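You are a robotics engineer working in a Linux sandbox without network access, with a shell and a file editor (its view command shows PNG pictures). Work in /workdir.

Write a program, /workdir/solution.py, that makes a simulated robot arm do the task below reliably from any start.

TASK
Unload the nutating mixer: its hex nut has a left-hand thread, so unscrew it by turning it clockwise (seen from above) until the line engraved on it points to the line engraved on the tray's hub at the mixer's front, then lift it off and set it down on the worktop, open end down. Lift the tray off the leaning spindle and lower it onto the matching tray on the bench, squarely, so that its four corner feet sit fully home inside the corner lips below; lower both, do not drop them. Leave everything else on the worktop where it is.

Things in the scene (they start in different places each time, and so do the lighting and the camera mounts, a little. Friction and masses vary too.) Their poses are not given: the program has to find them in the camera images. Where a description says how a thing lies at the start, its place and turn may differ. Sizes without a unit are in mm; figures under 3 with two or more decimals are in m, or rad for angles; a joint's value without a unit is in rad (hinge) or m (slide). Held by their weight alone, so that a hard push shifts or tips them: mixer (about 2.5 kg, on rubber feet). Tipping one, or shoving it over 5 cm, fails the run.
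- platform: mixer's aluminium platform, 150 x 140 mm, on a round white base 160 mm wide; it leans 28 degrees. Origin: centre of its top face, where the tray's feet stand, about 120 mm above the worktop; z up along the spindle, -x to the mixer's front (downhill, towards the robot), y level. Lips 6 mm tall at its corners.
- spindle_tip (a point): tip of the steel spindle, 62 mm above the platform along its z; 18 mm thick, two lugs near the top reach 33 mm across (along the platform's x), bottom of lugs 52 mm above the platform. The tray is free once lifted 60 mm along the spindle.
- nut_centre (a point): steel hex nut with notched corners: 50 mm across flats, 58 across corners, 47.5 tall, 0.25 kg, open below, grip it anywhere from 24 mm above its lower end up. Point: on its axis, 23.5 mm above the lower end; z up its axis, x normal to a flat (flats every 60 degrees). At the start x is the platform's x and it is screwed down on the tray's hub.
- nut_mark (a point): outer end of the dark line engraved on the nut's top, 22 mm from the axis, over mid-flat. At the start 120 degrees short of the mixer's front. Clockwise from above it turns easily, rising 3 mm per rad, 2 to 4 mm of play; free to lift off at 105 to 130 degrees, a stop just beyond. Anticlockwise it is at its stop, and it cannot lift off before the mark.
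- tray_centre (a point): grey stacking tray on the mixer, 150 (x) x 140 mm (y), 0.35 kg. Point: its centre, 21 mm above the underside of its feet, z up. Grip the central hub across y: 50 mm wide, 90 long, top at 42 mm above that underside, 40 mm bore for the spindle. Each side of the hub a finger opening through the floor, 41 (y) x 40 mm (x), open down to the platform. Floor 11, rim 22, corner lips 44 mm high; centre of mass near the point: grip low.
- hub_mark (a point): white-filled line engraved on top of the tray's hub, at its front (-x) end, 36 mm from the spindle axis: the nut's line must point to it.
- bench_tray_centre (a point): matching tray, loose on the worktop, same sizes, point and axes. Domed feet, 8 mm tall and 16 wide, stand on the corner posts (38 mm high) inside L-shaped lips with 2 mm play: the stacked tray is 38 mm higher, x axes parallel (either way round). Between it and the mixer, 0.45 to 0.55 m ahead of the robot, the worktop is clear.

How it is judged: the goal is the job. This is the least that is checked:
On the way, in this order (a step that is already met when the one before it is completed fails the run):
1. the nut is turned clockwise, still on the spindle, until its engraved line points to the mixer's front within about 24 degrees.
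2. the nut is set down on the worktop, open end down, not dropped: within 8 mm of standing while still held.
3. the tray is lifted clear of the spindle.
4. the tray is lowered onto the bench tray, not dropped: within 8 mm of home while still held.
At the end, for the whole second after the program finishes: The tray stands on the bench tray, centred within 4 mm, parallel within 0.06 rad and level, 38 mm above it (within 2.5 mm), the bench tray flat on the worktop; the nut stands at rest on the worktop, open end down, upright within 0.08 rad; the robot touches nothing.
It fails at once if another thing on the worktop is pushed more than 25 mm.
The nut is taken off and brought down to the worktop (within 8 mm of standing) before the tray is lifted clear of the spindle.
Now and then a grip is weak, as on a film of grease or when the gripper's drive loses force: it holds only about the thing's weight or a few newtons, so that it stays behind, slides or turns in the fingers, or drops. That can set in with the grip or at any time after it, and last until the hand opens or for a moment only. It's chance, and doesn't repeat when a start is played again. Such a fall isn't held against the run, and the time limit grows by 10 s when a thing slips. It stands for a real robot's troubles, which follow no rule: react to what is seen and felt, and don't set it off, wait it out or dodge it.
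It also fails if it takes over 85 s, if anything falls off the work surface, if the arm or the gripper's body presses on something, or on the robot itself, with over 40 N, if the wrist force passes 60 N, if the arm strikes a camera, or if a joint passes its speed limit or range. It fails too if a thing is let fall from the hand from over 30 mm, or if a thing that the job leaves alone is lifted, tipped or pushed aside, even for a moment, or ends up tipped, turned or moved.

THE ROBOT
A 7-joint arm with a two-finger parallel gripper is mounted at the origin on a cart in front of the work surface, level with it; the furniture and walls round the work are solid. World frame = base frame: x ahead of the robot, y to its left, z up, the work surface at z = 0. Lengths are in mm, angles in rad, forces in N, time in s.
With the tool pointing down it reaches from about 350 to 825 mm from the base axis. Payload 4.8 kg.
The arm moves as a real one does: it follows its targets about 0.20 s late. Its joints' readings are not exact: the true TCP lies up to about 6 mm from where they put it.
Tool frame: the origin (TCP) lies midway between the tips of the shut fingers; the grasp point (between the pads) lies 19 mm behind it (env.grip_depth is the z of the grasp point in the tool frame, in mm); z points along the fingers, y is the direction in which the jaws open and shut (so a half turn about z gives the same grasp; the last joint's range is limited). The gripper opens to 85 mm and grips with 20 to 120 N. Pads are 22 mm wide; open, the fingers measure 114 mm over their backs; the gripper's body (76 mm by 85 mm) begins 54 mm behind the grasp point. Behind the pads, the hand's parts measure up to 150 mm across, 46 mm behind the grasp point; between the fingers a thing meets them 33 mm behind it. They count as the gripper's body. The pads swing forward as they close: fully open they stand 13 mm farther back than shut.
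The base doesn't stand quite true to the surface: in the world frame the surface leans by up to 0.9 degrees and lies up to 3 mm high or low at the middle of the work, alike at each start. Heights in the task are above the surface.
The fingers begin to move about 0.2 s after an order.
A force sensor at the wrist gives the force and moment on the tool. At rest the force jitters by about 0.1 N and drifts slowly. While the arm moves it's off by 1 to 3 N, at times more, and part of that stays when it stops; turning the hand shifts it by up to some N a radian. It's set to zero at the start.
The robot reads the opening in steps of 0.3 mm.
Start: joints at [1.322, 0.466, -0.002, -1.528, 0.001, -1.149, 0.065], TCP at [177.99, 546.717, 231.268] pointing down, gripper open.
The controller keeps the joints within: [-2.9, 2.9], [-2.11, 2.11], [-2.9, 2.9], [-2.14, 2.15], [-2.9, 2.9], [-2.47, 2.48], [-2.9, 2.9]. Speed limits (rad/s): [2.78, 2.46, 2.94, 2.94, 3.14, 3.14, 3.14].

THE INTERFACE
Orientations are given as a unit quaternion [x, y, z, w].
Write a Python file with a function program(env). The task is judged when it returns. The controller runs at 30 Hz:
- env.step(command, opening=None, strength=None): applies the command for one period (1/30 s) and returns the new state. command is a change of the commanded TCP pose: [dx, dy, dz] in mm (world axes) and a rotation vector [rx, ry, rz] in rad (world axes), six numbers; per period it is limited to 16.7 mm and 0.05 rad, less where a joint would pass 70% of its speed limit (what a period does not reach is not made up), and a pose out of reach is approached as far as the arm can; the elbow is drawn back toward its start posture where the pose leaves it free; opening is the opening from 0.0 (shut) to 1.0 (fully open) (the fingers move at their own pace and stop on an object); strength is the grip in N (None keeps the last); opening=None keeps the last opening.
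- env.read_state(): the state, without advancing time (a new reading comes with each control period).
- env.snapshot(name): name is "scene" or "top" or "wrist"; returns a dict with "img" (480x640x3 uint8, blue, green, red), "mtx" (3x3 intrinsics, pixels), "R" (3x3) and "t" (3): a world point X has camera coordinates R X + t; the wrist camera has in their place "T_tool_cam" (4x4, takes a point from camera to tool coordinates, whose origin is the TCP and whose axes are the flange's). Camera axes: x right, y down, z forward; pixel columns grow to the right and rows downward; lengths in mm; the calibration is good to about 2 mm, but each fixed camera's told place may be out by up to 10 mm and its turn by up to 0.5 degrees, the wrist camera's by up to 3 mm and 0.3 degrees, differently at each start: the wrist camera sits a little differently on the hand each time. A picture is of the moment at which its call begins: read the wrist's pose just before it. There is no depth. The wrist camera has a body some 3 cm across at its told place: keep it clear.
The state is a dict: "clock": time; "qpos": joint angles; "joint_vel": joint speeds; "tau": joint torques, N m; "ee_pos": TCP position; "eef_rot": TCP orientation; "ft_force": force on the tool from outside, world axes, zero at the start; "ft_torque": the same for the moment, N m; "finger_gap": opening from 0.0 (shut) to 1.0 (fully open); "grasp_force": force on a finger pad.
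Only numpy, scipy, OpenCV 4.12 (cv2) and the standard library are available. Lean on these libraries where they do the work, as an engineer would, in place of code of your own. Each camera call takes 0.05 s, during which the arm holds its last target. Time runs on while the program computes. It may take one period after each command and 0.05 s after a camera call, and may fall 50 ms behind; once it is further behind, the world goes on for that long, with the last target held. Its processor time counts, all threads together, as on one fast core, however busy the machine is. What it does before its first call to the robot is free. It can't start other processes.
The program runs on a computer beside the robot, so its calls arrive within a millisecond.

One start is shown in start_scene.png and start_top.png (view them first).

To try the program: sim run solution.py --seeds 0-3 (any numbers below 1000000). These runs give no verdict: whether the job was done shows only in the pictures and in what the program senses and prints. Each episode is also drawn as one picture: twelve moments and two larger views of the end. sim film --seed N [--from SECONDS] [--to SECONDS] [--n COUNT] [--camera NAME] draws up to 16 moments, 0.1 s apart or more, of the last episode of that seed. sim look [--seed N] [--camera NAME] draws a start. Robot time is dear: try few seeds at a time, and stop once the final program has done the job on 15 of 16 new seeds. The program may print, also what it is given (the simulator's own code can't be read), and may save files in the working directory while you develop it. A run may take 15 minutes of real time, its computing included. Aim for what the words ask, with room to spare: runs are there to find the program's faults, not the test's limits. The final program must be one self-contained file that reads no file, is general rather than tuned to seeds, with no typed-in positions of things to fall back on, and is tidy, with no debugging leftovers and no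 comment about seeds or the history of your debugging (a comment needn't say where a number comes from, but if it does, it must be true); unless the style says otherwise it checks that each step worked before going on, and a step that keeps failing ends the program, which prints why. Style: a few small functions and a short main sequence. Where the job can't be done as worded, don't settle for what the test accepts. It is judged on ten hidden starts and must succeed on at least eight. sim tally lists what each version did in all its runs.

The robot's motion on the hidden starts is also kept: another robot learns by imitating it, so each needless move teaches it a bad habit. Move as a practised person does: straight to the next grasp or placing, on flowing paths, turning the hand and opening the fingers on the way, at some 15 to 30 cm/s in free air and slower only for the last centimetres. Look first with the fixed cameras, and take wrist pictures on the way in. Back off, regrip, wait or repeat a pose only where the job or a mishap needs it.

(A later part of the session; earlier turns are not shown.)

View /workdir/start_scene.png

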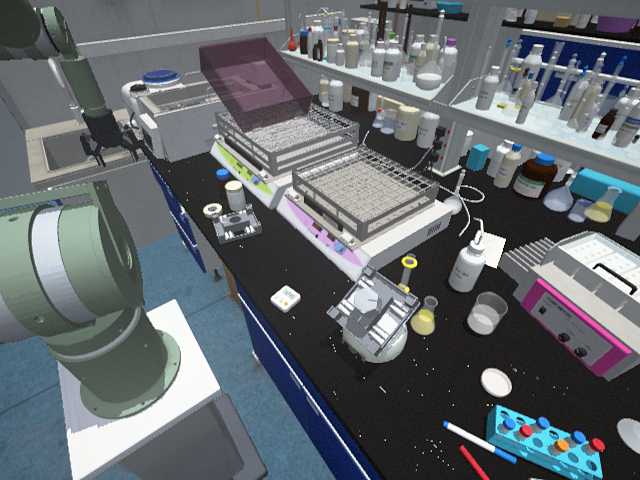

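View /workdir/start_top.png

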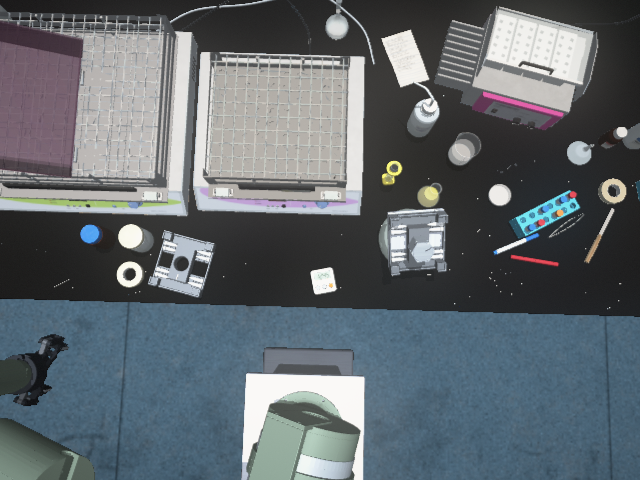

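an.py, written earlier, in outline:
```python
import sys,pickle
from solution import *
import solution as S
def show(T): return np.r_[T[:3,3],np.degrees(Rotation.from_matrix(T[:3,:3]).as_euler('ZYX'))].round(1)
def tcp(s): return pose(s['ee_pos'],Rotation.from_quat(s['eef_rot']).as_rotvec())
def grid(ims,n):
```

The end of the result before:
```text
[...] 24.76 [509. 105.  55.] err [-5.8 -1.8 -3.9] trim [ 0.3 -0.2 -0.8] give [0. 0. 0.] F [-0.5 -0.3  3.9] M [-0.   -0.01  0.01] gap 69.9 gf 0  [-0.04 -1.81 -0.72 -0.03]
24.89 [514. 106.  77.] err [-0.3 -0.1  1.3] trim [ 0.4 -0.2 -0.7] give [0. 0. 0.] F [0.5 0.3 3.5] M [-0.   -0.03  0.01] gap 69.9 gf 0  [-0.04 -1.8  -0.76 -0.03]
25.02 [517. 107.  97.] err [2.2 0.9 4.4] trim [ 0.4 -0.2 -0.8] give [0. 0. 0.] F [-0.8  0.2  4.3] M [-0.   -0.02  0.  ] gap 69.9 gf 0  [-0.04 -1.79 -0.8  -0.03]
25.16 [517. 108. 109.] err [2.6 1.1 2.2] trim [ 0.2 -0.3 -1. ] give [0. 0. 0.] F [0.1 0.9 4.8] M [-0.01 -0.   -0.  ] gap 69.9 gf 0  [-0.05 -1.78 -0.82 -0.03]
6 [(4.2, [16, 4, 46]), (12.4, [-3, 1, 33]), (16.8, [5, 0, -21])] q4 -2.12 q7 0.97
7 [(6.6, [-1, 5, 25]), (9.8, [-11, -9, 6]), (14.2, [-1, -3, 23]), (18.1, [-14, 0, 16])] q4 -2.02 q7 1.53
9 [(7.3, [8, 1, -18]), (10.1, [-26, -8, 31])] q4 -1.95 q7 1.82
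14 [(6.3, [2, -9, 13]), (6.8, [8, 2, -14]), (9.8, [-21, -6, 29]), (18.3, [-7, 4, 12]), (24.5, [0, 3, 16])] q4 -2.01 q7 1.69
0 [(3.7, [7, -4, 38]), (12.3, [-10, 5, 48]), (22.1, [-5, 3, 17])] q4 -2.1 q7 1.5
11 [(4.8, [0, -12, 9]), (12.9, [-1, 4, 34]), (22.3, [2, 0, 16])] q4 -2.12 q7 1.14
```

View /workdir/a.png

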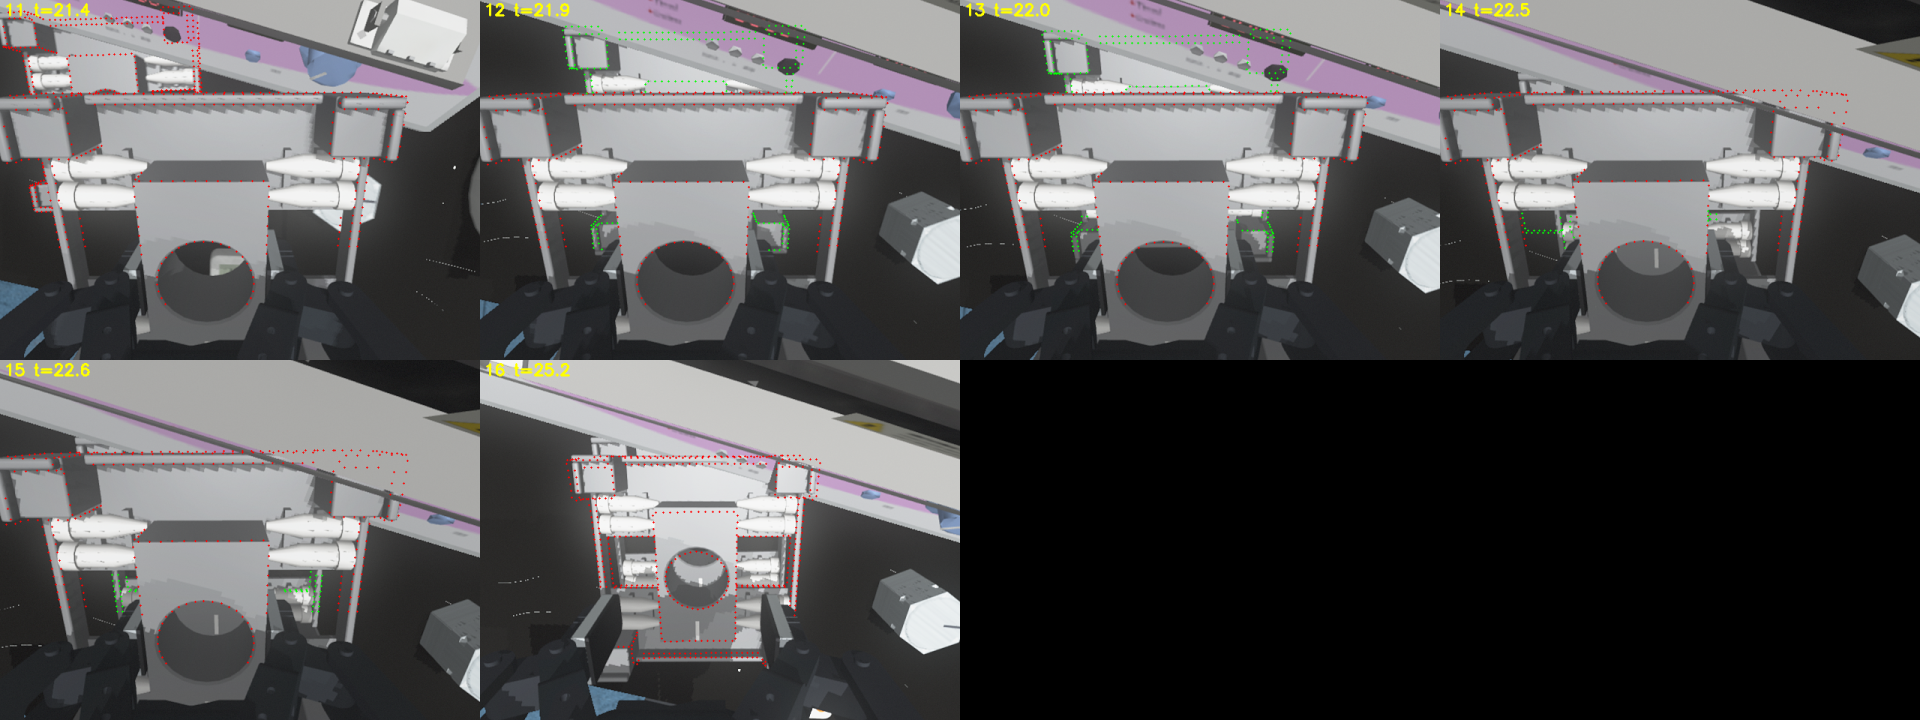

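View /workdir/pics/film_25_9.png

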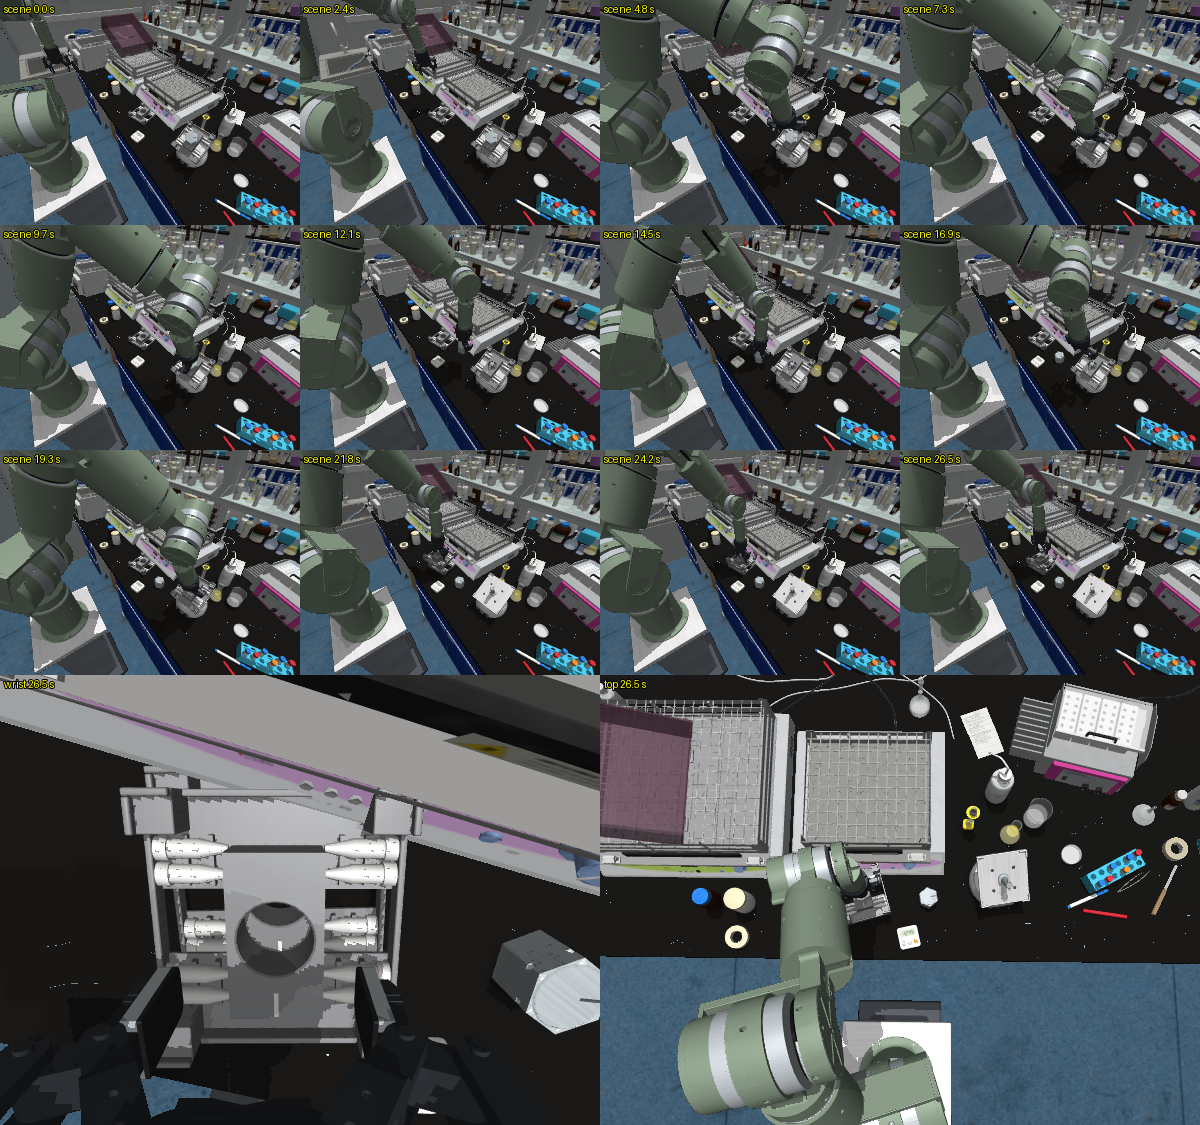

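```bash
cd /workdir; python3 an.py 6 s 3.7 4.9 1|cut -c1-175; echo; python3 an.py 0 s 11.3 12.6 1|cut -c1-175; echo; python3 an.py 9 s 6.6 11 2|cut -c1-195
cat > t9.py <<'E'
from an import *
ims=[]
for s in (5,6,7,9,14,0,11):
    L=load(s);F=[f for f in L['fits'] if f[1]=='TRAY' and f[0]>3 and f[5][1][2,3]>100][:2]
    i,n,cam,scr,prior,(q,T),sg=F[-1];v=View(L['shots'][i][2],cam,scr)
    g=np.stack(np.meshgrid(np.arange(30,-30,-.15),np.arange(30,-30,-.15),indexing='ij'),-1);P=np.dstack([g,np.full(g.shape[:2],62.)])
    px=v.project(apply(T,P)).astype('f4');im=cv2.remap(L['shots'][i][2]['img'],px,None,cv2.INTER_CUBIC)
    cv2.circle(im,(200,200),60,(0,0,255));cv2.drawMarker(im,(200,200),(0,0,255));ims.append(im)
cv2.imwrite('a.png',grid(ims,4))
E
python3 t9.py
```

View /workdir/a.png

```text
3.70 [400. 219. 161.] err [1.3 0.1 0.7] trim [-0.9  0.8 -1.1] give [0. 0. 0.] F [-0.1  0.1 -0.6] M [ 0.29  0.27 -0.02] gap 61.9 gf 0 S [-0.37 -2.02 -0.83  0.01]
3.73 [400. 219. 161.] err [ 1.4 -0.   0.6] trim [-1.   0.8 -1.2] give [0. 0. 0.] F [ 0.1 -0.  -0.2] M [ 0.28  0.27 -0.01] gap 57.2 gf 0 S [-0.37 -2.02 -0.83  0.01]
3.77 [400. 219. 161.] err [ 1.4 -0.1  0.6] trim [-1.1  0.8 -1.2] give [0. 0. 0.] F [-0.4 -0.1  0. ] M [ 0.28  0.27 -0.02] gap 52.2 gf 0 S [-0.37 -2.02 -0.83  0.01]
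3.80 [400. 219. 161.] err [ 1.2 -0.   0.5] trim [-1.1  0.8 -1.2] give [0. 0. 0.] F [-2.   1.7  7.6] M [-0.09 -0.07 -0.07] gap 49.5 gf 37 S [-0.37 -2.02 -0.83  0.01]
3.83 [400. 219. 160.] err [ 0.8 -0.1  0.3] trim [-1.2  0.8 -1.2] give [-0.   0.   0.1] F [-2.3  0.5  6.8] M [-0.13 -0.05 -0.12] gap 49.5 gf 37 S [-0.37 -2.02 -0.83  0.01]
3.87 [399. 219. 160.] err [ 0.5 -0.1  0.2] trim [-1.2  0.8 -1.3] give [-0.1  0.   0.2] F [-0.6  0.3  5.6] M [-0.12 -0.33  0.01] gap 49.5 gf 37 S [-0.37 -2.02 -0.83  0.01]
3.90 [399. 219. 160.] err [ 0.4 -0.1  0.1] trim [-1.2  0.8 -1.3] give [-0.1  0.   0.2] F [2.7 0.6 4.6] M [ 0.02 -0.72  0.24] gap 49.5 gf 37 S [-0.37 -2.02 -0.83  0.01]
3.93 [399. 219. 160.] err [ 0.3 -0.1  0.2] trim [-1.3  0.8 -1.3] give [-0.   0.   0.3] F [ 3.9 -0.   3.7] M [-0.02 -0.79  0.26] gap 49.5 gf 36 S [-0.37 -2.02 -0.83  0.01]
3.97 [399. 219. 160.] err [ 0.3 -0.1  0.1] trim [-1.3  0.8 -1.3] give [0.  0.  0.3] F [4.8 0.7 5.3] M [-0.1  -1.09  0.38] gap 49.5 gf 36 S [-0.37 -2.02 -0.83  0.01]
4.00 [399. 219. 160.] err [ 0.1 -0.2  0.1] trim [-1.3  0.8 -1.3] give [0.1 0.  0.4] F [6.9 3.6 8.4] M [ 0.15 -1.74  0.8 ] gap 49.5 gf 37 S [-0.37 -2.02 -0.83  0.01]
4.03 [399. 219. 160.] err [-0.1 -0.4 -0.1] trim [-1.3  0.8 -1.3] give [0.1 0.1 0.5] F [ 8.9  6.4 15.2] M [ 0.17 -2.68  1.23] gap 49.5 gf 37 S [-0.37 -2.02 -0.83  0.01]
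4.07 [398. 219. 160.] err [-0.4 -0.7 -0.4] trim [-1.3  0.8 -1.3] give [0.2 0.1 0.6] F [11.5  8.9 28. ] M [-0.35 -4.31  1.66] gap 49.5 gf 38 S [-0.37 -2.02 -0.83  0.01]
4.10 [398. 218. 160.] err [-0.7 -0.8 -0.6] trim [-1.3  0.9 -1.3] give [0.3 0.2 0.7] F [14.1  8.2 38.9] M [-1.22 -5.74  1.84] gap 49.5 gf 39 S [-0.37 -2.02 -0.83  0.01]
4.13 [398. 219. 159.] err [-1.  -0.5 -0.9] trim [-1.2  0.9 -1.2] give [0.3 0.2 0.8] F [15.5  5.3 44.4] M [-2.18 -6.4   1.65] gap 49.5 gf 40 S [-0.37 -2.02 -0.83  0.01]
4.17 [398. 219. 159.] err [-1.1 -0.2 -1.1] trim [-1.2  0.9 -1.2] give [0.3 0.2 1. ] F [16.   4.1 46.3] M [-2.62 -6.62  1.51] gap 49.5 gf 40 S [-0.37 -2.02 -0.83  0.02]
4.20 [397. 219. 159.] err [-1.2 -0.1 -1.3] trim [-1.2  0.9 -1.2] give [0.4 0.2 1.1] F [16.5  5.7 44.7] M [-2.23 -6.42  1.66] gap 49.5 gf 40 S [-0.37 -2.01 -0.83  0.02]
4.23 [397. 219. 159.] err [-1.3 -0.  -1.5] trim [-1.2  0.9 -1.2] give [0.4 0.2 1.2] F [16.2  5.7 45.6] M [-2.25 -6.44  1.7 ] gap 49.5 gf 40 S [-0.38 -2.01 -0.83  0.03]
4.27 [397. 220. 159.] err [-1.3  0.1 -1.8] trim [-1.2  0.9 -1.2] give [0.5 0.3 1.3] F [15.4  6.  45.1] M [-2.17 -6.18  1.68] gap 49.5 gf 40 S [-0.38 -2.   -0.84  0.04]
4.30 [397. 220. 159.] err [-1.1  0.1 -2. ] trim [-1.2  0.9 -1.2] give [0.5 0.3 1.5] F [14.4  6.3 42.5] M [-1.99 -5.75  1.65] gap 49.5 gf 40 S [-0.38 -2.   -0.84  0.04]
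4.33 [397. 220. 159.] err [-0.9  0.2 -2.3] trim [-1.2  0.9 -1.2] give [0.6 0.3 1.6] F [14.   6.4 41.1] M [-1.81 -5.39  1.62] gap 49.5 gf 40 S [-0.38 -1.99 -0.84  0.05]
4.37 [397. 220. 159.] err [-0.8  0.1 -2.5] trim [-1.2  0.9 -1.2] give [0.6 0.3 1.7] F [13.7  7.2 38.6] M [-1.6  -5.07  1.61] gap 49.5 gf 40 S [-0.38 -1.98 -0.84  0.06]
4.40 [397. 220. 159.] err [-0.8  0.  -2.7] trim [-1.2  0.9 -1.1] give [0.7 0.3 1.8] F [13.3  7.2 36.1] M [-1.41 -4.76  1.56] gap 49.5 gf 39 S [-0.38 -1.98 -0.85  0.06]
4.43 [397. 220. 159.] err [-0.8 -0.1 -2.9] trim [-1.2  0.9 -1.1] give [0.7 0.4 2. ] F [12.8  6.4 33.7] M [-1.23 -4.5   1.48] gap 49.5 gf 39 S [-0.37 -1.97 -0.85  0.07]
4.47 [396. 220. 159.] err [-0.9 -0.2 -3.1] trim [-1.2  0.9 -1.1] give [0.7 0.4 2.1] F [12.5  5.5 30.1] M [-0.98 -4.25  1.42] gap 49.5 gf 39 S [-0.37 -1.97 -0.85  0.08]
4.50 [396. 220. 159.] err [-1.  -0.3 -3.2] trim [-1.2  0.9 -1.1] give [0.8 0.4 2.2] F [12.8  4.9 26.7] M [-0.75 -4.02  1.39] gap 49.5 gf 39 S [-0.37 -1.96 -0.85  0.09]
4.53 [396. 220. 159.] err [-1.1 -0.3 -3.3] trim [-1.2  0.9 -1.1] give [0.9 0.4 2.3] F [11.7  5.1 24. ] M [-0.57 -3.79  1.32] gap 49.5 gf 38 S [-0.37 -1.96 -0.86  0.09]
4.57 [396. 220. 159.] err [-1.2 -0.4 -3.5] trim [-1.1  0.9 -1.1] give [0.9 0.4 2.4] F [12.4  5.3 22. ] M [-0.38 -3.56  1.29] gap 49.5 gf 38 S [-0.37 -1.95 -0.86  0.1 ]
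4.60 [395. 220. 159.] err [-1.3 -0.4 -3.6] trim [-1.1  0.9 -1. ] give [1.  0.5 2.5] F [11.4  4.5 20.3] M [-0.27 -3.36  1.21] gap 49.5 gf 38 S [-0.37 -1.95 -0.86  0.11]
4.63 [395. 220. 159.] err [-1.5 -0.4 -3.7] trim [-1.1  0.9 -1. ] give [1.  0.5 2.7] F [11.1  5.  18.3] M [-0.19 -3.18  1.16] gap 49.5 gf 38 S [-0.37 -1.95 -0.86  0.12]
4.67 [395. 220. 159.] err [-1.6 -0.4 -3.9] trim [-1.1  0.9 -1. ] give [1.1 0.5 2.8] F [11.5  4.1 17.4] M [-0.14 -3.04  1.13] gap 49.5 gf 38 S [-0.37 -1.94 -0.87  0.13]
4.70 [394. 220. 159.] err [-1.8 -0.3 -4. ] trim [-1.1  0.9 -1. ] give [1.2 0.6 2.9] F [11.1  4.2 15.9] M [-0.09 -2.91  1.09] gap 49.5 gf 37 S [-0.37 -1.94 -0.87  0.14]
4.73 [394. 220. 159.] err [-1.9 -0.3 -4.1] trim [-1.1  0.9 -1. ] give [1.3 0.6 3. ] F [11.1  4.  14.4] M [-0.11 -2.8   1.04] gap 49.5 gf 37 S [-0.37 -1.93 -0.87  0.15]
4.77 [394. 220. 159.] err [-2.  -0.2 -4.3] trim [-1.1  0.9 -0.9] give [1.3 0.6 3.1] F [11.6  2.1 13.7] M [-0.16 -2.72  0.96] gap 49.5 gf 37 S [-0.37 -1.93 -0.87  0.15]
4.80 [394. 221. 159.] err [-2.2 -0.2 -4.4] trim [-1.1  0.9 -0.9] give [1.4 0.6 3.2] F [11.9  2.7 13.6] M [-0.18 -2.67  0.94] gap 49.5 gf 37 S [-0.37 -1.92 -0.87  0.16]
4.83 [393. 221. 159.] err [-2.3 -0.1 -4.5] trim [-1.1  0.9 -0.9] give [1.5 0.6 3.3] F [12.1  2.4 12.9] M [-0.26 -2.65  0.94] gap 49.5 gf 37 S [-0.37 -1.92 -0.87  0.17]
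4.87 [393. 221. 159.] err [-2.4 -0.  -4.6] trim [-1.1  0.9 -0.8] give [1.6 0.7 3.4] F [11.7  2.  12.5] M [-0.26 -2.58  0.87] gap 49.5 gf 37 S [-0.38 -1.92 -0.88  0.18]
4.90 [393. 221. 159.] err [-2.5 -0.1 -4.7] trim [-1.   0.9 -0.8] give [1.7 0.7 3.5] F [11.2  2.7 10.5] M [-0.15 -2.46  0.83] gap 49.5 gf 37 S [-0.38 -1.91 -0.88  0.19]

11.31 [506.  13.   2.] err [-1.6 -0.1 -1.9] trim [-0.1 -0.2 -0.2] give [ 0.4 -0.1  0. ] F [-2.  -0.7 -0.1] M [-0.03 -0.01 -0.  ] gap 49.5 gf 32 S [-0.15 -1.81 -0.63  0.24]
11.34 [506.  13.   2.] err [-1.6 -0.1 -1.9] trim [-0.  -0.2 -0.1] give [ 0.4 -0.1  0. ] F [-1.9 -0.4 -0.3] M [-0.03 -0.01 -0.01] gap 49.5 gf 32 S [-0.15 -1.81 -0.63  0.24]
11.38 [507.  13.   2.] err [-1.5 -0.1 -1.8] trim [ 0.1 -0.2  0. ] give [ 0.4 -0.1  0. ] F [-2.1 -1.  -0.3] M [-0.03 -0.01 -0.01] gap 49.5 gf 32 S [-0.15 -1.81 -0.62  0.24]
11.41 [507.  13.   2.] err [-1.3 -0.1 -1.6] trim [ 0.1 -0.2  0.1] give [ 0.4 -0.1  0. ] F [-1.8 -1.  -0.3] M [-0.02 -0.01 -0.01] gap 49.5 gf 32 S [-0.15 -1.81 -0.62  0.25]
11.44 [507.  13.   2.] err [-1.1 -0.1 -1.3] trim [ 0.2 -0.2  0.2] give [ 0.4 -0.1  0. ] F [-1.9 -0.9 -0.5] M [-0.03 -0.02 -0.  ] gap 49.5 gf 32 S [-0.15 -1.81 -0.62  0.25]
11.47 [507.  13.   3.] err [-0.9 -0.  -1. ] trim [ 0.2 -0.2  0.2] give [ 0.4 -0.1  0. ] F [-1.7 -0.7 -0.8] M [-0.03 -0.02 -0.01] gap 49.5 gf 32 S [-0.14 -1.82 -0.62  0.25]
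11.51 [507.  13.   3.] err [-0.6  0.  -0.6] trim [ 0.3 -0.2  0.3] give [ 0.4 -0.1  0. ] F [-1.7 -0.6 -0.5] M [-0.03 -0.01 -0.01] gap 49.5 gf 32 S [-0.14 -1.82 -0.62  0.25]
11.54 [508.  13.   3.] err [-0.3  0.1 -0.2] trim [ 0.3 -0.2  0.3] give [ 0.4 -0.1  0. ] F [-1.7 -0.7 -0.3] M [-0.01 -0.02 -0.  ] gap 49.5 gf 32 S [-0.14 -1.82 -0.62  0.25]
11.57 [508.  13.   3.] err [-0.1  0.1  0.1] trim [ 0.3 -0.2  0.3] give [ 0.4 -0.1  0. ] F [-1.7 -0.5  0.1] M [-0.02 -0.02 -0.01] gap 49.5 gf 32 S [-0.14 -1.82 -0.62  0.25]
11.61 [508.  13.   4.] err [0.2 0.1 0.5] trim [ 0.3 -0.2  0.3] give [ 0.4 -0.1  0. ] F [-2.  -0.6  0.2] M [-0.02 -0.02 -0.01] gap 49.5 gf 32 S [-0.14 -1.82 -0.62  0.25]
11.64 [508.  13.   4.] err [0.4 0.2 0.7] trim [ 0.3 -0.2  0.3] give [ 0.4 -0.1  0. ] F [-2.  -0.7  0.7] M [-0.02 -0.01 -0.01] gap 49.5 gf 32 S [-0.14 -1.82 -0.62  0.25]
11.68 [509.  13.   4.] err [0.5 0.2 0.9] trim [ 0.3 -0.2  0.2] give [ 0.4 -0.1  0. ] F [-1.8 -1.   0.2] M [-0.02 -0.02 -0.02] gap 49.5 gf 32 S [-0.14 -1.82 -0.62  0.25]
11.71 [509.  13.   4.] err [0.6 0.2 1.1] trim [ 0.3 -0.2  0.2] give [ 0.4 -0.1  0. ] F [-1.7 -0.5  0.4] M [-0.02 -0.03 -0.01] gap 49.5 gf 32 S [-0.14 -1.82 -0.62  0.25]
11.74 [509.  13.   4.] err [0.7 0.2 1.2] trim [ 0.2 -0.3  0.1] give [ 0.4 -0.1  0. ] F [-1.5 -0.7  0.1] M [-0.03 -0.02 -0.01] gap 49.5 gf 32 S [-0.14 -1.82 -0.62  0.25]
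11.78 [509.  13.   4.] err [0.7 0.2 1.2] trim [ 0.2 -0.3  0.1] give [ 0.4 -0.1  0. ] F [-1.4 -0.6  0.3] M [-0.02 -0.02 -0.01] gap 49.5 gf 32 S [-0.14 -1.82 -0.62  0.25]
11.81 [509.  13.   3.] err [0.7 0.2 1.1] trim [ 0.2 -0.3  0. ] give [ 0.4 -0.1  0. ] F [-1.6 -0.6  0. ] M [-0.03 -0.02 -0.01] gap 49.5 gf 32 S [-0.14 -1.82 -0.62  0.25]
11.84 [509.  13.   3.] err [0.6 0.2 1.1] trim [ 0.2 -0.3 -0. ] give [ 0.4 -0.1  0. ] F [-1.7 -0.8  0.1] M [-0.03 -0.02 -0.  ] gap 49.5 gf 32 S [-0.13 -1.82 -0.62  0.26]
11.88 [509.  13.   3.] err [0.6 0.2 1.1] trim [ 0.1 -0.3 -0.1] give [ 0.4 -0.1  0. ] F [-1.6 -0.8 -0.1] M [-0.02 -0.02 -0.01] gap 49.5 gf 32 S [-0.13 -1.82 -0.62  0.26]
11.91 [509.  13.   3.] err [0.6 0.2 1.1] trim [ 0.1 -0.3 -0.1] give [ 0.4 -0.1  0. ] F [-1.4 -0.7  0.3] M [-0.03 -0.03 -0.01] gap 49.5 gf 32 S [-0.13 -1.82 -0.62  0.26]
11.94 [509.  13.   3.] err [0.6 0.2 1. ] trim [ 0.1 -0.3 -0.2] give [ 0.4 -0.1  0. ] F [-1.2 -0.3  0. ] M [-0.01 -0.03 -0.  ] gap 49.5 gf 32 S [-0.13 -1.82 -0.62  0.26]
11.97 [509.  13.   3.] err [0.6 0.2 1. ] trim [ 0.  -0.3 -0.2] give [ 0.4 -0.1  0. ] F [-1.2 -0.9 -0.2] M [-0.02 -0.03 -0.01] gap 49.5 gf 32 S [-0.13 -1.82 -0.62  0.26]
12.01 [509.  13.   2.] err [0.6 0.2 1. ] trim [ 0.  -0.3 -0.3] give [ 0.4 -0.1  0. ] F [-1.3 -0.9 -0.4] M [-0.03 -0.02 -0.01] gap 49.5 gf 32 S [-0.13 -1.82 -0.62  0.26]
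12.04 [509.  13.   2.] err [0.6 0.2 1. ] trim [-0.  -0.3 -0.3] give [ 0.4 -0.1  0. ] F [-1.4 -0.7  0. ] M [-0.03 -0.03 -0.02] gap 49.5 gf 32 S [-0.13 -1.82 -0.62  0.26]
12.07 [509.  13.   2.] err [0.6 0.2 1. ] trim [-0.  -0.3 -0.4] give [ 0.4 -0.1  0. ] F [-1.3 -0.4 -0.1] M [-0.02 -0.02 -0.01] gap 49.5 gf 32 S [-0.13 -1.82 -0.62  0.26]
12.11 [509.  13.   2.] err [0.6 0.2 1. ] trim [-0.1 -0.4 -0.4] give [ 0.4 -0.1  0. ] F [-1.3 -0.7  1.2] M [ 0.   -0.02 -0.  ] gap 49.5 gf 32 S [-0.13 -1.82 -0.62  0.26]
12.14 [509.  13.   2.] err [0.6 0.1 1. ] trim [-0.1 -0.4 -0.5] give [ 0.4 -0.1  0. ] F [-1.9 -0.2 10.1] M [ 0.26  0.17 -0.01] gap 49.5 gf 33 S [-0.13 -1.82 -0.61  0.26]
12.18 [509.  13.   2.] err [0.7 0.1 1.1] trim [-0.1 -0.4 -0.5] give [0. 0. 0.] F [-3.4  1.1 21. ] M [ 0.72  0.5  -0.02] gap 49.5 gf 35  [-0.13 -1.82 -0.61  0.26]
12.21 [509.  13.   2.] err [0.7 0.1 1.2] trim [-0.2 -0.4 -0.6] give [0. 0. 0.] F [-6.2  2.4 31.5] M [1.09 0.98 0.  ] gap 49.5 gf 36  [-0.13 -1.82 -0.61  0.26]
12.24 [509.  13.   2.] err [0.7 0.1 1.3] trim [-0.2 -0.4 -0.6] give [0. 0. 0.] F [-9.3  3.8 41.4] M [1.44 1.62 0.02] gap 49.5 gf 37  [-0.13 -1.82 -0.61  0.26]
12.28 [509.  13.   2.] err [0.7 0.1 1.4] trim [-0.2 -0.4 -0.7] give [0. 0. 0.] F [-12.    5.   51.6] M [1.83 2.09 0.03] gap 49.5 gf 38  [-0.12 -1.82 -0.62  0.26]
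12.31 [509.  13.   2.] err [0.8 0.1 1.5] trim [-0.3 -0.4 -0.7] give [0. 0. 0.] F [-10.5   4.7  47.9] M [1.68 1.73 0.02] gap 49.5 gf 38  [-0.12 -1.82 -0.61  0.27]
12.34 [509.  13.   2.] err [0.8 0.1 1.7] trim [-0.3 -0.4 -0.8] give [0. 0. 0.] F [-10.3   4.5  45.7] M [1.64 1.76 0.02] gap 49.5 gf 38  [-0.12 -1.82 -0.61  0.27]
12.38 [509.  13.   2.] err [0.8 0.  0.6] trim [-0.3 -0.4 -0.9] give [0. 0. 0.] F [-2.2 -0.6  2.6] M [-0.04  0.01 -0.  ] gap 52.8 gf 0  [-0.12 -1.82 -0.61  0.27]
12.41 [509.  13.   1.] err [0.7 0.1 0.5] trim [-0.4 -0.4 -0.9] give [0. 0. 0.] F [-2.1 -0.3  2.8] M [-0.02 -0.02 -0.01] gap 57.5 gf 0  [-0.12 -1.82 -0.61  0.27]
12.44 [508.  13.   1.] err [0.5 0.1 0.3] trim [-0.4 -0.4 -0.9] give [0. 0. 0.] F [-1.7 -0.   3.5] M [-0.02 -0.05 -0.01] gap 62.5 gf 0  [-0.12 -1.82 -0.61  0.27]
12.47 [508.  13.   1.] err [0.2 0.1 0.1] trim [-0.4 -0.4 -1. ] give [0. 0. 0.] F [-1.8 -0.4  3.4] M [-0.04 -0.04 -0.02] gap 67.2 gf 0  [-0.12 -1.82 -0.61  0.27]
12.51 [508.  13.   1.] err [-0.1  0.  -0.1] trim [-0.4 -0.4 -1. ] give [0. 0. 0.] F [-1.3 -0.   3. ] M [-0.01 -0.04 -0.01] gap 69.6 gf 0  [-0.12 -1.83 -0.61  0.27]
12.54 [508.  13.   1.] err [-0.3  0.  -0.2] trim [-0.4 -0.4 -1. ] give [0. 0. 0.] F [-1.2 -0.4  3.2] M [-0.02 -0.04 -0.01] gap 69.9 gf 0  [-0.12 -1.83 -0.61  0.27]
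12.57 [508.  13.   1.] err [-0.4 -0.1 -0.3] trim [-0.4 -0.4 -0.9] give [0. 0. 0.] F [-1.3 -0.4  3.2] M [-0.03 -0.03 -0.01] gap 69.9 gf 0  [-0.12 -1.83 -0.61  0.27]

6.62 [ 534. -297.  155.] err [-0.4  1.4 -1.9] trim [-0.   0.1 -0.1] give [0. 0. 0.] F [-0.   0.5 -0.1] M [-0.05  0.31  0.  ] gap 57.2 gf 0 S [ 0.01 -1.8  -0.65 -1.81]
6.69 [ 534. -298.  156.] err [-0.1  0.6 -1.1] trim [-0.  -0.1  0.1] give [ 0. -0.  0.] F [-0.4 -1.6  2.2] M [-0.3   0.16 -0.15] gap 49.5 gf 35 S [ 0.01 -1.8  -0.65 -1.81]
6.76 [ 534. -298.  156.] err [ 0.2  0.3 -0.1] trim [-0.  -0.1  0.2] give [ 0. -0.  0.] F [ 0.5 -0.  -3.4] M [-0.13  0.53 -0.02] gap 49.5 gf 35 S [ 0.01 -1.8  -0.65 -1.81]
6.83 [ 534. -298.  157.] err [0.1 0.4 0.4] trim [-0.  -0.1  0.2] give [ 0.  -0.  -0.1] F [  3.9  -2.4 -10.5] M [-0.67  0.68 -0.32] gap 49.5 gf 34 S [ 0.01 -1.8  -0.65 -1.81]
6.89 [ 534. -298.  157.] err [-0.1  0.7  0.4] trim [-0.  -0.2  0.1] give [ 0.1 -0.1 -0.3] F [  5.4  -3.6 -12.6] M [-0.84  0.56 -0.44] gap 49.5 gf 34 S [ 0.01 -1.8  -0.65 -1.8 ]
6.96 [ 534. -298.  157.] err [-0.2  0.8  0.5] trim [-0.  -0.2  0.1] give [ 0.2 -0.2 -0.5] F [  6.   -3.1 -12.9] M [-0.69  0.53 -0.34] gap 49.5 gf 34 S [ 0.01 -1.8  -0.65 -1.79]
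7.03 [ 534. -297.  157.] err [-0.1  0.9  0.5] trim [-0.  -0.3  0. ] give [ 0.3 -0.2 -0.8] F [  6.1  -0.2 -13.3] M [-0.29  0.45 -0.11] gap 49.5 gf 34 S [ 0.01 -1.8  -0.65 -1.77]
7.09 [ 534. -298.  157.] err [-0.4  0.7  0.5] trim [ 0.  -0.4 -0. ] give [ 0.5 -0.2 -1. ] F [  6.9   1.3 -12.6] M [-0.04  0.42  0.02] gap 49.5 gf 34 S [ 0.01 -1.8  -0.65 -1.75]
7.16 [ 533. -299.  157.] err [-1.4 -0.2  0.5] trim [ 0.1 -0.5 -0.1] give [ 0.6 -0.2 -1.3] F [  8.7   2.1 -13. ] M [0.2  0.06 0.1 ] gap 49.5 gf 34 S [ 0.01 -1.8  -0.65 -1.71]
7.22 [ 532. -299.  157.] err [-2.3 -0.8  0.6] trim [ 0.2 -0.4 -0.1] give [ 0.7 -0.1 -1.5] F [  8.7   2.8 -13.8] M [ 0.21 -0.06  0.12] gap 49.5 gf 34 S [ 0.   -1.8  -0.65 -1.67]
7.29 [ 531. -300.  157.] err [-3.  -1.   0.8] trim [ 0.3 -0.4 -0.1] give [ 0.9 -0.1 -1.7] F [  8.    1.4 -17.2] M [-0.02  0.49  0.04] gap 49.5 gf 34 S [-0.   -1.8  -0.65 -1.63]
7.36 [ 530. -300.  157.] err [-3.7 -1.   0.5] trim [ 0.5 -0.3 -0.2] give [ 1.  -0.1 -1.9] F [ 7.2  0.6 -4.3] M [ 0.16 -0.59  0.04] gap 49.5 gf 35 S [-0.01 -1.8  -0.65 -1.59]
7.42 [ 530. -299.  157.] err [-3.8 -0.6  0.5] trim [ 0.6 -0.3 -0.2] give [ 1.2 -0.  -2. ] F [ 5.9  2.7 -2.6] M [ 0.27 -0.59  0.12] gap 49.5 gf 36 S [-0.02 -1.8  -0.65 -1.54]
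7.49 [ 531. -299.  157.] err [-3.7 -0.6  0.7] trim [ 0.8 -0.3 -0.2] give [ 1.3  0.  -2.1] F [ 1.8  0.8 -2. ] M [0.12 0.01 0.09] gap 49.5 gf 36 S [-0.02 -1.8  -0.65 -1.5 ]
7.56 [ 531. -299.  157.] err [-3.6 -0.8  0.7] trim [ 1.  -0.2 -0.3] give [ 1.3  0.  -2.1] F [ 1.8  1.7 -1. ] M [ 0.18 -0.04  0.12] gap 49.5 gf 36 S [-0.03 -1.8  -0.66 -1.45]
7.62 [ 531. -299.  157.] err [-3.6 -0.8  0.5] trim [ 1.2 -0.2 -0.3] give [ 1.3  0.  -2.1] F [ 1.4  2.  -1.5] M [0.16 0.05 0.11] gap 49.5 gf 36 S [-0.04 -1.79 -0.66 -1.41]
7.69 [ 531. -299.  157.] err [-3.6 -0.8  0.3] trim [ 1.4 -0.1 -0.3] give [ 1.3  0.  -2.1] F [ 1.5  1.  -1.6] M [0.13 0.13 0.08] gap 49.5 gf 36 S [-0.04 -1.79 -0.66 -1.36]
7.76 [ 531. -299.  157.] err [-3.5 -0.8  0.1] trim [ 1.6 -0.1 -0.3] give [ 1.3  0.  -2.1] F [ 1.3  1.5 -2.1] M [0.08 0.25 0.07] gap 49.5 gf 36 S [-0.05 -1.79 -0.66 -1.31]
7.83 [ 531. -299.  157.] err [-3.4 -0.8  0. ] trim [ 1.8 -0.1 -0.3] give [ 1.3  0.1 -2.1] F [ 1.2  0.9 -2.6] M [0.03 0.33 0.06] gap 49.5 gf 36 S [-0.06 -1.79 -0.66 -1.27]
7.89 [ 531. -299.  157.] err [-3.3 -0.8 -0. ] trim [ 1.9 -0.  -0.3] give [ 1.3  0.1 -2.2] F [-0.   1.1 -3.2] M [-0.01  0.41  0.04] gap 49.5 gf 36 S [-0.06 -1.78 -0.67 -1.22]
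7.96 [ 531. -299.  157.] err [-3.2 -0.8 -0. ] trim [ 2.1  0.  -0.3] give [ 1.3  0.1 -2.2] F [-0.1  1.  -1.6] M [-0.04  0.51  0.04] gap 49.5 gf 36 S [-0.07 -1.78 -0.67 -1.17]
8.03 [ 531. -299.  157.] err [-3.1 -0.8 -0. ] trim [ 2.3  0.1 -0.3] give [ 1.3  0.1 -2.2] F [-1.3  0.4 -1.5] M [-0.02  0.53  0.06] gap 49.5 gf 35 S [-0.07 -1.78 -0.67 -1.13]
8.09 [ 531. -299.  157.] err [-2.9 -0.8 -0. ] trim [ 2.5  0.1 -0.3] give [ 1.3  0.1 -2.2] F [-1.8  0.4 -0.5] M [0.02 0.54 0.09] gap 49.5 gf 35 S [-0.08 -1.78 -0.67 -1.08]
8.16 [ 531. -299.  157.] err [-2.8 -0.8  0. ] trim [ 2.7  0.2 -0.3] give [ 1.3  0.1 -2.2] F [-1.8  1.   0.3] M [0.06 0.56 0.11] gap 49.5 gf 24 S [-0.08 -1.78 -0.67 -1.03]
8.22 [ 531. -299.  157.] err [-2.6 -0.8  0. ] trim [ 2.9  0.2 -0.3] give [ 1.3  0.1 -2.2] F [-1.5  0.7  0.2] M [0.02 0.55 0.1 ] gap 49.5 gf 23 S [-0.09 -1.77 -0.68 -0.99]
8.29 [ 531. -299.  158.] err [-2.4 -0.7  0.1] trim [ 3.   0.3 -0.3] give [ 1.3  0.1 -2.2] F [-2.2  0.1  1. ] M [0.04 0.55 0.11] gap 49.5 gf 23 S [-0.09 -1.77 -0.68 -0.94]
8.36 [ 532. -299.  158.] err [-2.3 -0.7  0.1] trim [ 3.2  0.3 -0.3] give [ 1.3  0.1 -2.2] F [-2.6  0.5  0.5] M [0.02 0.55 0.11] gap 49.5 gf 23 S [-0.1  -1.77 -0.68 -0.89]
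8.43 [ 532. -299.  158.] err [-2.1 -0.7  0.1] trim [ 3.3  0.4 -0.4] give [ 1.3  0.1 -2.2] F [-2.7  0.4 -0.1] M [-0.02  0.54  0.09] gap 49.5 gf 23 S [-0.1  -1.77 -0.68 -0.85]
8.49 [ 532. -299.  158.] err [-1.9 -0.7  0.1] trim [ 3.5  0.4 -0.4] give [ 1.3  0.1 -2.2] F [-2.6 -0.1  1. ] M [-0.05  0.54  0.07] gap 49.5 gf 23 S [-0.11 -1.77 -0.68 -0.8 ]
8.56 [ 532. -299.  158.] err [-1.8 -0.7  0.1] trim [ 3.6  0.5 -0.4] give [ 1.2  0.1 -2.2] F [-2.5 -0.2  0.8] M [-0.12  0.54  0.03] gap 49.5 gf 23 S [-0.11 -1.77 -0.69 -0.75]
8.62 [ 532. -299.  158.] err [-1.7 -0.8  0.1] trim [ 3.7  0.5 -0.4] give [ 1.2  0.1 -2.2] F [-3.  -0.   1.8] M [-0.12  0.55  0.03] gap 49.5 gf 33 S [-0.12 -1.76 -0.69 -0.7 ]
8.69 [ 532. -299.  158.] err [-1.5 -0.8  0.1] trim [ 3.8  0.6 -0.4] give [ 1.2  0.1 -2.1] F [-2.9  0.5  1.5] M [-0.09  0.55  0.05] gap 49.5 gf 33 S [-0.12 -1.76 -0.69 -0.66]
8.76 [ 532. -299.  159.] err [-1.4 -0.7  0.1] trim [ 3.9  0.6 -0.4] give [ 1.1  0.1 -2.1] F [-3.4  0.5  1.9] M [-0.07  0.55  0.06] gap 49.5 gf 33 S [-0.13 -1.76 -0.69 -0.61]
8.82 [ 532. -299.  159.] err [-1.3 -0.7  0.1] trim [ 4.   0.7 -0.4] give [ 1.1  0.1 -2.1] F [-3.1 -0.   1.9] M [-0.07  0.54  0.07] gap 49.5 gf 33 S [-0.13 -1.76 -0.69 -0.56]
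8.89 [ 532. -299.  159.] err [-1.2 -0.6  0.1] trim [ 4.1  0.7 -0.4] give [ 1.   0.1 -2.1] F [-2.   0.5  2.5] M [-0.08  0.56  0.06] gap 49.5 gf 33 S [-0.13 -1.76 -0.69 -0.51]
8.96 [ 532. -299.  159.] err [-1.1 -0.6  0.1] trim [ 4.2  0.8 -0.4] give [ 1.   0.1 -2. ] F [-3.7  0.4  1.4] M [-0.07  0.54  0.07] gap 49.5 gf 33 S [-0.14 -1.76 -0.7  -0.47]
9.03 [ 532. -299.  159.] err [-1.  -0.5  0.1] trim [ 4.3  0.8 -0.4] give [ 1.   0.1 -2. ] F [-3.9  0.3  1.6] M [-0.04  0.56  0.09] gap 49.5 gf 33 S [-0.14 -1.76 -0.7  -0.42]
9.09 [ 532. -299.  159.] err [-0.9 -0.4  0.1] trim [ 4.4  0.8 -0.4] give [ 0.9  0.1 -2. ] F [-4.7 -0.2  2.6] M [-0.02  0.54  0.09] gap 49.5 gf 33 S [-0.14 -1.75 -0.7  -0.37]
9.16 [ 532. -299.  159.] err [-0.9 -0.4  0.1] trim [ 4.4  0.9 -0.4] give [ 0.8  0.1 -1.9] F [-3.8  1.2  3.9] M [0.01 0.55 0.12] gap 49.5 gf 33 S [-0.15 -1.75 -0.7  -0.32]
9.22 [ 532. -299.  160.] err [-0.8 -0.4  0.1] trim [ 4.5  0.9 -0.4] give [ 0.7  0.1 -1.8] F [-3.9  0.3  4.5] M [-0.01  0.54  0.11] gap 49.5 gf 33 S [-0.15 -1.75 -0.7  -0.28]
9.29 [ 532. -299.  160.] err [-0.7 -0.4  0.1] trim [ 4.6  0.9 -0.4] give [ 0.6  0.1 -1.7] F [-3.4 -0.2  2.6] M [-0.12  0.52  0.05] gap 49.5 gf 33 S [-0.15 -1.75 -0.7  -0.23]
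9.36 [ 532. -299.  160.] err [-0.6 -0.4  0.1] trim [ 4.6  1.  -0.5] give [ 0.6  0.1 -1.7] F [-2.7  0.4  0.7] M [-0.11  0.54  0.03] gap 49.5 gf 33 S [-0.16 -1.75 -0.7  -0.18]
9.43 [ 532. -299.  160.] err [-0.5 -0.3  0. ] trim [ 4.7  1.  -0.5] give [ 0.5  0.1 -1.7] F [-2.8 -0.7  0.6] M [-0.12  0.53  0.03] gap 49.5 gf 33 S [-0.16 -1.75 -0.71 -0.13]
9.49 [ 531. -299.  160.] err [-0.5 -0.2 -0.1] trim [ 4.7  1.  -0.5] give [ 0.5  0.1 -1.7] F [-2.5 -0.2  0.4] M [-0.13  0.53  0.02] gap 49.5 gf 33 S [-0.16 -1.75 -0.71 -0.08]
9.56 [ 531. -299.  160.] err [-0.4 -0.2 -0.1] trim [ 4.8  1.  -0.5] give [ 0.5  0.1 -1.7] F [-2.2 -0.8  0.4] M [-0.14  0.52  0.02] gap 49.5 gf 33 S [-0.17 -1.75 -0.71 -0.04]
9.62 [ 531. -299.  160.] err [-0.4 -0.1 -0.1] trim [ 4.8  1.1 -0.4] give [ 0.5  0.1 -1.7] F [-2.9  0.2  0.7] M [-0.12  0.53  0.02] gap 49.5 gf 33 S [-0.17 -1.75 -0.71  0.01]
9.69 [ 531. -299.  161.] err [-0.3 -0.1 -0.1] trim [ 4.8  1.1 -0.4] give [ 0.4  0.1 -1.7] F [-2.3 -0.4  0.6] M [-0.1   0.5   0.03] gap 49.5 gf 33 S [-0.17 -1.75 -0.71  0.06]
9.76 [ 531. -299.  161.] err [-0.3 -0.2 -0.2] trim [ 4.9  1.1 -0.4] give [ 0.4  0.1 -1.7] F [-3.   0.2  2.3] M [-0.07  0.49  0.06] gap 49.5 gf 33 S [-0.17 -1.75 -0.71  0.09]
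9.88 [ 531. -299.  161.] err [-0.2 -0.2 -0.3] trim [ 4.9  1.1 -0.4] give [ 0.3  0.1 -1.6] F [-3.9 -0.3  4.4] M [-0.04  0.51  0.09] gap 49.5 gf 33 S [-0.17 -1.75 -0.71  0.14]
9.94 [ 531. -299.  161.] err [-0.1 -0.1 -0.4] trim [ 4.9  1.1 -0.4] give [ 0.3  0.1 -1.5] F [-6.1 -0.6  5.1] M [-0.14  0.71  0.07] gap 49.5 gf 34 S [-0.17 -1.75 -0.71  0.15]
10.01 [ 532. -298.  161.] err [ 0.8  0.5 -0.1] trim [ 4.9  1.1 -0.3] give [ 0.1  0.1 -1.4] F [-14.7  -3.7  15.4] M [-0.68  1.36 -0.13] gap 49.5 gf 35 S [-0.17 -1.74 -0.71  0.16]
10.07 [ 533. -298.  161.] err [ 1.7  0.8 -0.2] trim [ 4.8  1.1 -0.3] give [-0.1  0.  -1.2] F [-25.7  -7.6  31.9] M [-1.08  1.96 -0.2 ] gap 49.5 gf 37 S [-0.17 -1.74 -0.71  0.17]
10.14 [ 533. -298.  161.] err [ 2.   0.5 -0.7] trim [ 4.7  1.  -0.3] give [-0.3 -0.  -1. ] F [-18.2  -0.5  20.8] M [0.03 1.49 0.27] gap 49.5 gf 36 S [-0.16 -1.74 -0.71  0.17]
10.21 [ 533. -298.  162.] err [ 3.3  0.5 -1.1] trim [ 4.5  1.  -0.3] give [-0.4 -0.  -0.8] F [-2.6 -0.8 -0.1] M [-0.28  0.65 -0.06] gap 49.5 gf 33 S [-0.16 -1.74 -0.71  0.18]
10.28 [ 534. -298.  164.] err [ 4.8  1.4 -1.3] trim [ 4.3  0.9 -0.2] give [-0.5 -0.  -0.8] F [-2.5 -2.1 -5.7] M [-0.63  1.15 -0.19] gap 49.5 gf 33 S [-0.15 -1.74 -0.72  0.18]
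10.34 [ 533. -298.  167.] err [ 5.4  1.1 -1. ] trim [ 4.1  0.9 -0.1] give [-0.5 -0.1 -0.9] F [-5.9 -0.8 -8.4] M [-0.39  1.92 -0.01] gap 49.5 gf 33 S [-0.15 -1.74 -0.72  0.19]
10.41 [ 532. -299.  170.] err [5.8 0.5 0. ] trim [ 3.9  0.8 -0.1] give [-0.7 -0.1 -1.2] F [-6.1  0.1 -7.8] M [-0.26  2.01  0.08] gap 49.5 gf 33 S [-0.15 -1.74 -0.72  0.19]
10.47 [ 531. -300.  174.] err [ 6.4 -0.2  1.5] trim [ 3.6  0.8 -0.1] give [-0.8 -0.1 -1.3] F [-0.5  0.4 -3.5] M [-0.12  0.49  0.  ] gap 49.5 gf 33 S [-0.14 -1.75 -0.73  0.2 ]
10.54 [ 530. -300.  177.] err [6.  0.2 2.6] trim [ 3.4  0.8 -0.2] give [-0.8 -0.1 -1.3] F [-0.2  0.5 -2.6] M [-0.11  0.5   0.02] gap 49.5 gf 33 S [-0.14 -1.75 -0.73  0.2 ]
10.66 [ 525. -300.  183.] err [2.9 0.5 5.5] trim [ 3.2  0.8 -0.3] give [-0.7 -0.1 -1.2] F [-0.4  0.2 -3.9] M [-0.1   0.54  0.02] gap 49.5 gf 33  [-0.14 -1.75 -0.74  0.21]
10.72 [ 523. -300.  186.] err [2.6 0.6 5.1] trim [ 3.1  0.8 -0.6] give [-0.7 -0.1 -1.2] F [-0.  -0.1 -3.4] M [-0.11  0.53  0.  ] gap 49.5 gf 33  [-0.13 -1.76 -0.75  0.21]
10.79 [ 520. -300.  190.] err [2.7 1.2 3.5] trim [ 3.   0.8 -0.7] give [-0.6 -0.1 -1.1] F [-1.1 -0.2 -3. ] M [-0.12  0.52  0.01] gap 49.5 gf 33  [-0.13 -1.76 -0.75  0.22]
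10.86 [ 518. -299.  193.] err [2.9 2.5 1.3] trim [ 2.9  0.7 -0.8] give [-0.6 -0.1 -1. ] F [-0.3 -0.6 -1.8] M [-0.16  0.53 -0.01] gap 49.5 gf 33  [-0.13 -1.76 -0.76  0.22]
10.93 [ 515. -296.  195.] err [ 2.5  3.2 -0.2] trim [ 2.9  0.7 -0.9] give [-0.6 -0.1 -1. ] F [ 0.  -0.8 -2.7] M [-0.17  0.52 -0.02] gap 49.5 gf 33  [-0.13 -1.76 -0.77  0.21]
10.99 [ 513. -290.  197.] err [ 1.6  2.7 -0.8] trim [ 2.8  0.6 -0.8] give [-0.5 -0.1 -0.9] F [-0.4 -0.3 -3. ] M [-0.21  0.53 -0.02] gap 49.5 gf 33  [-0.12 -1.76 -0.78  0.2 ]
```

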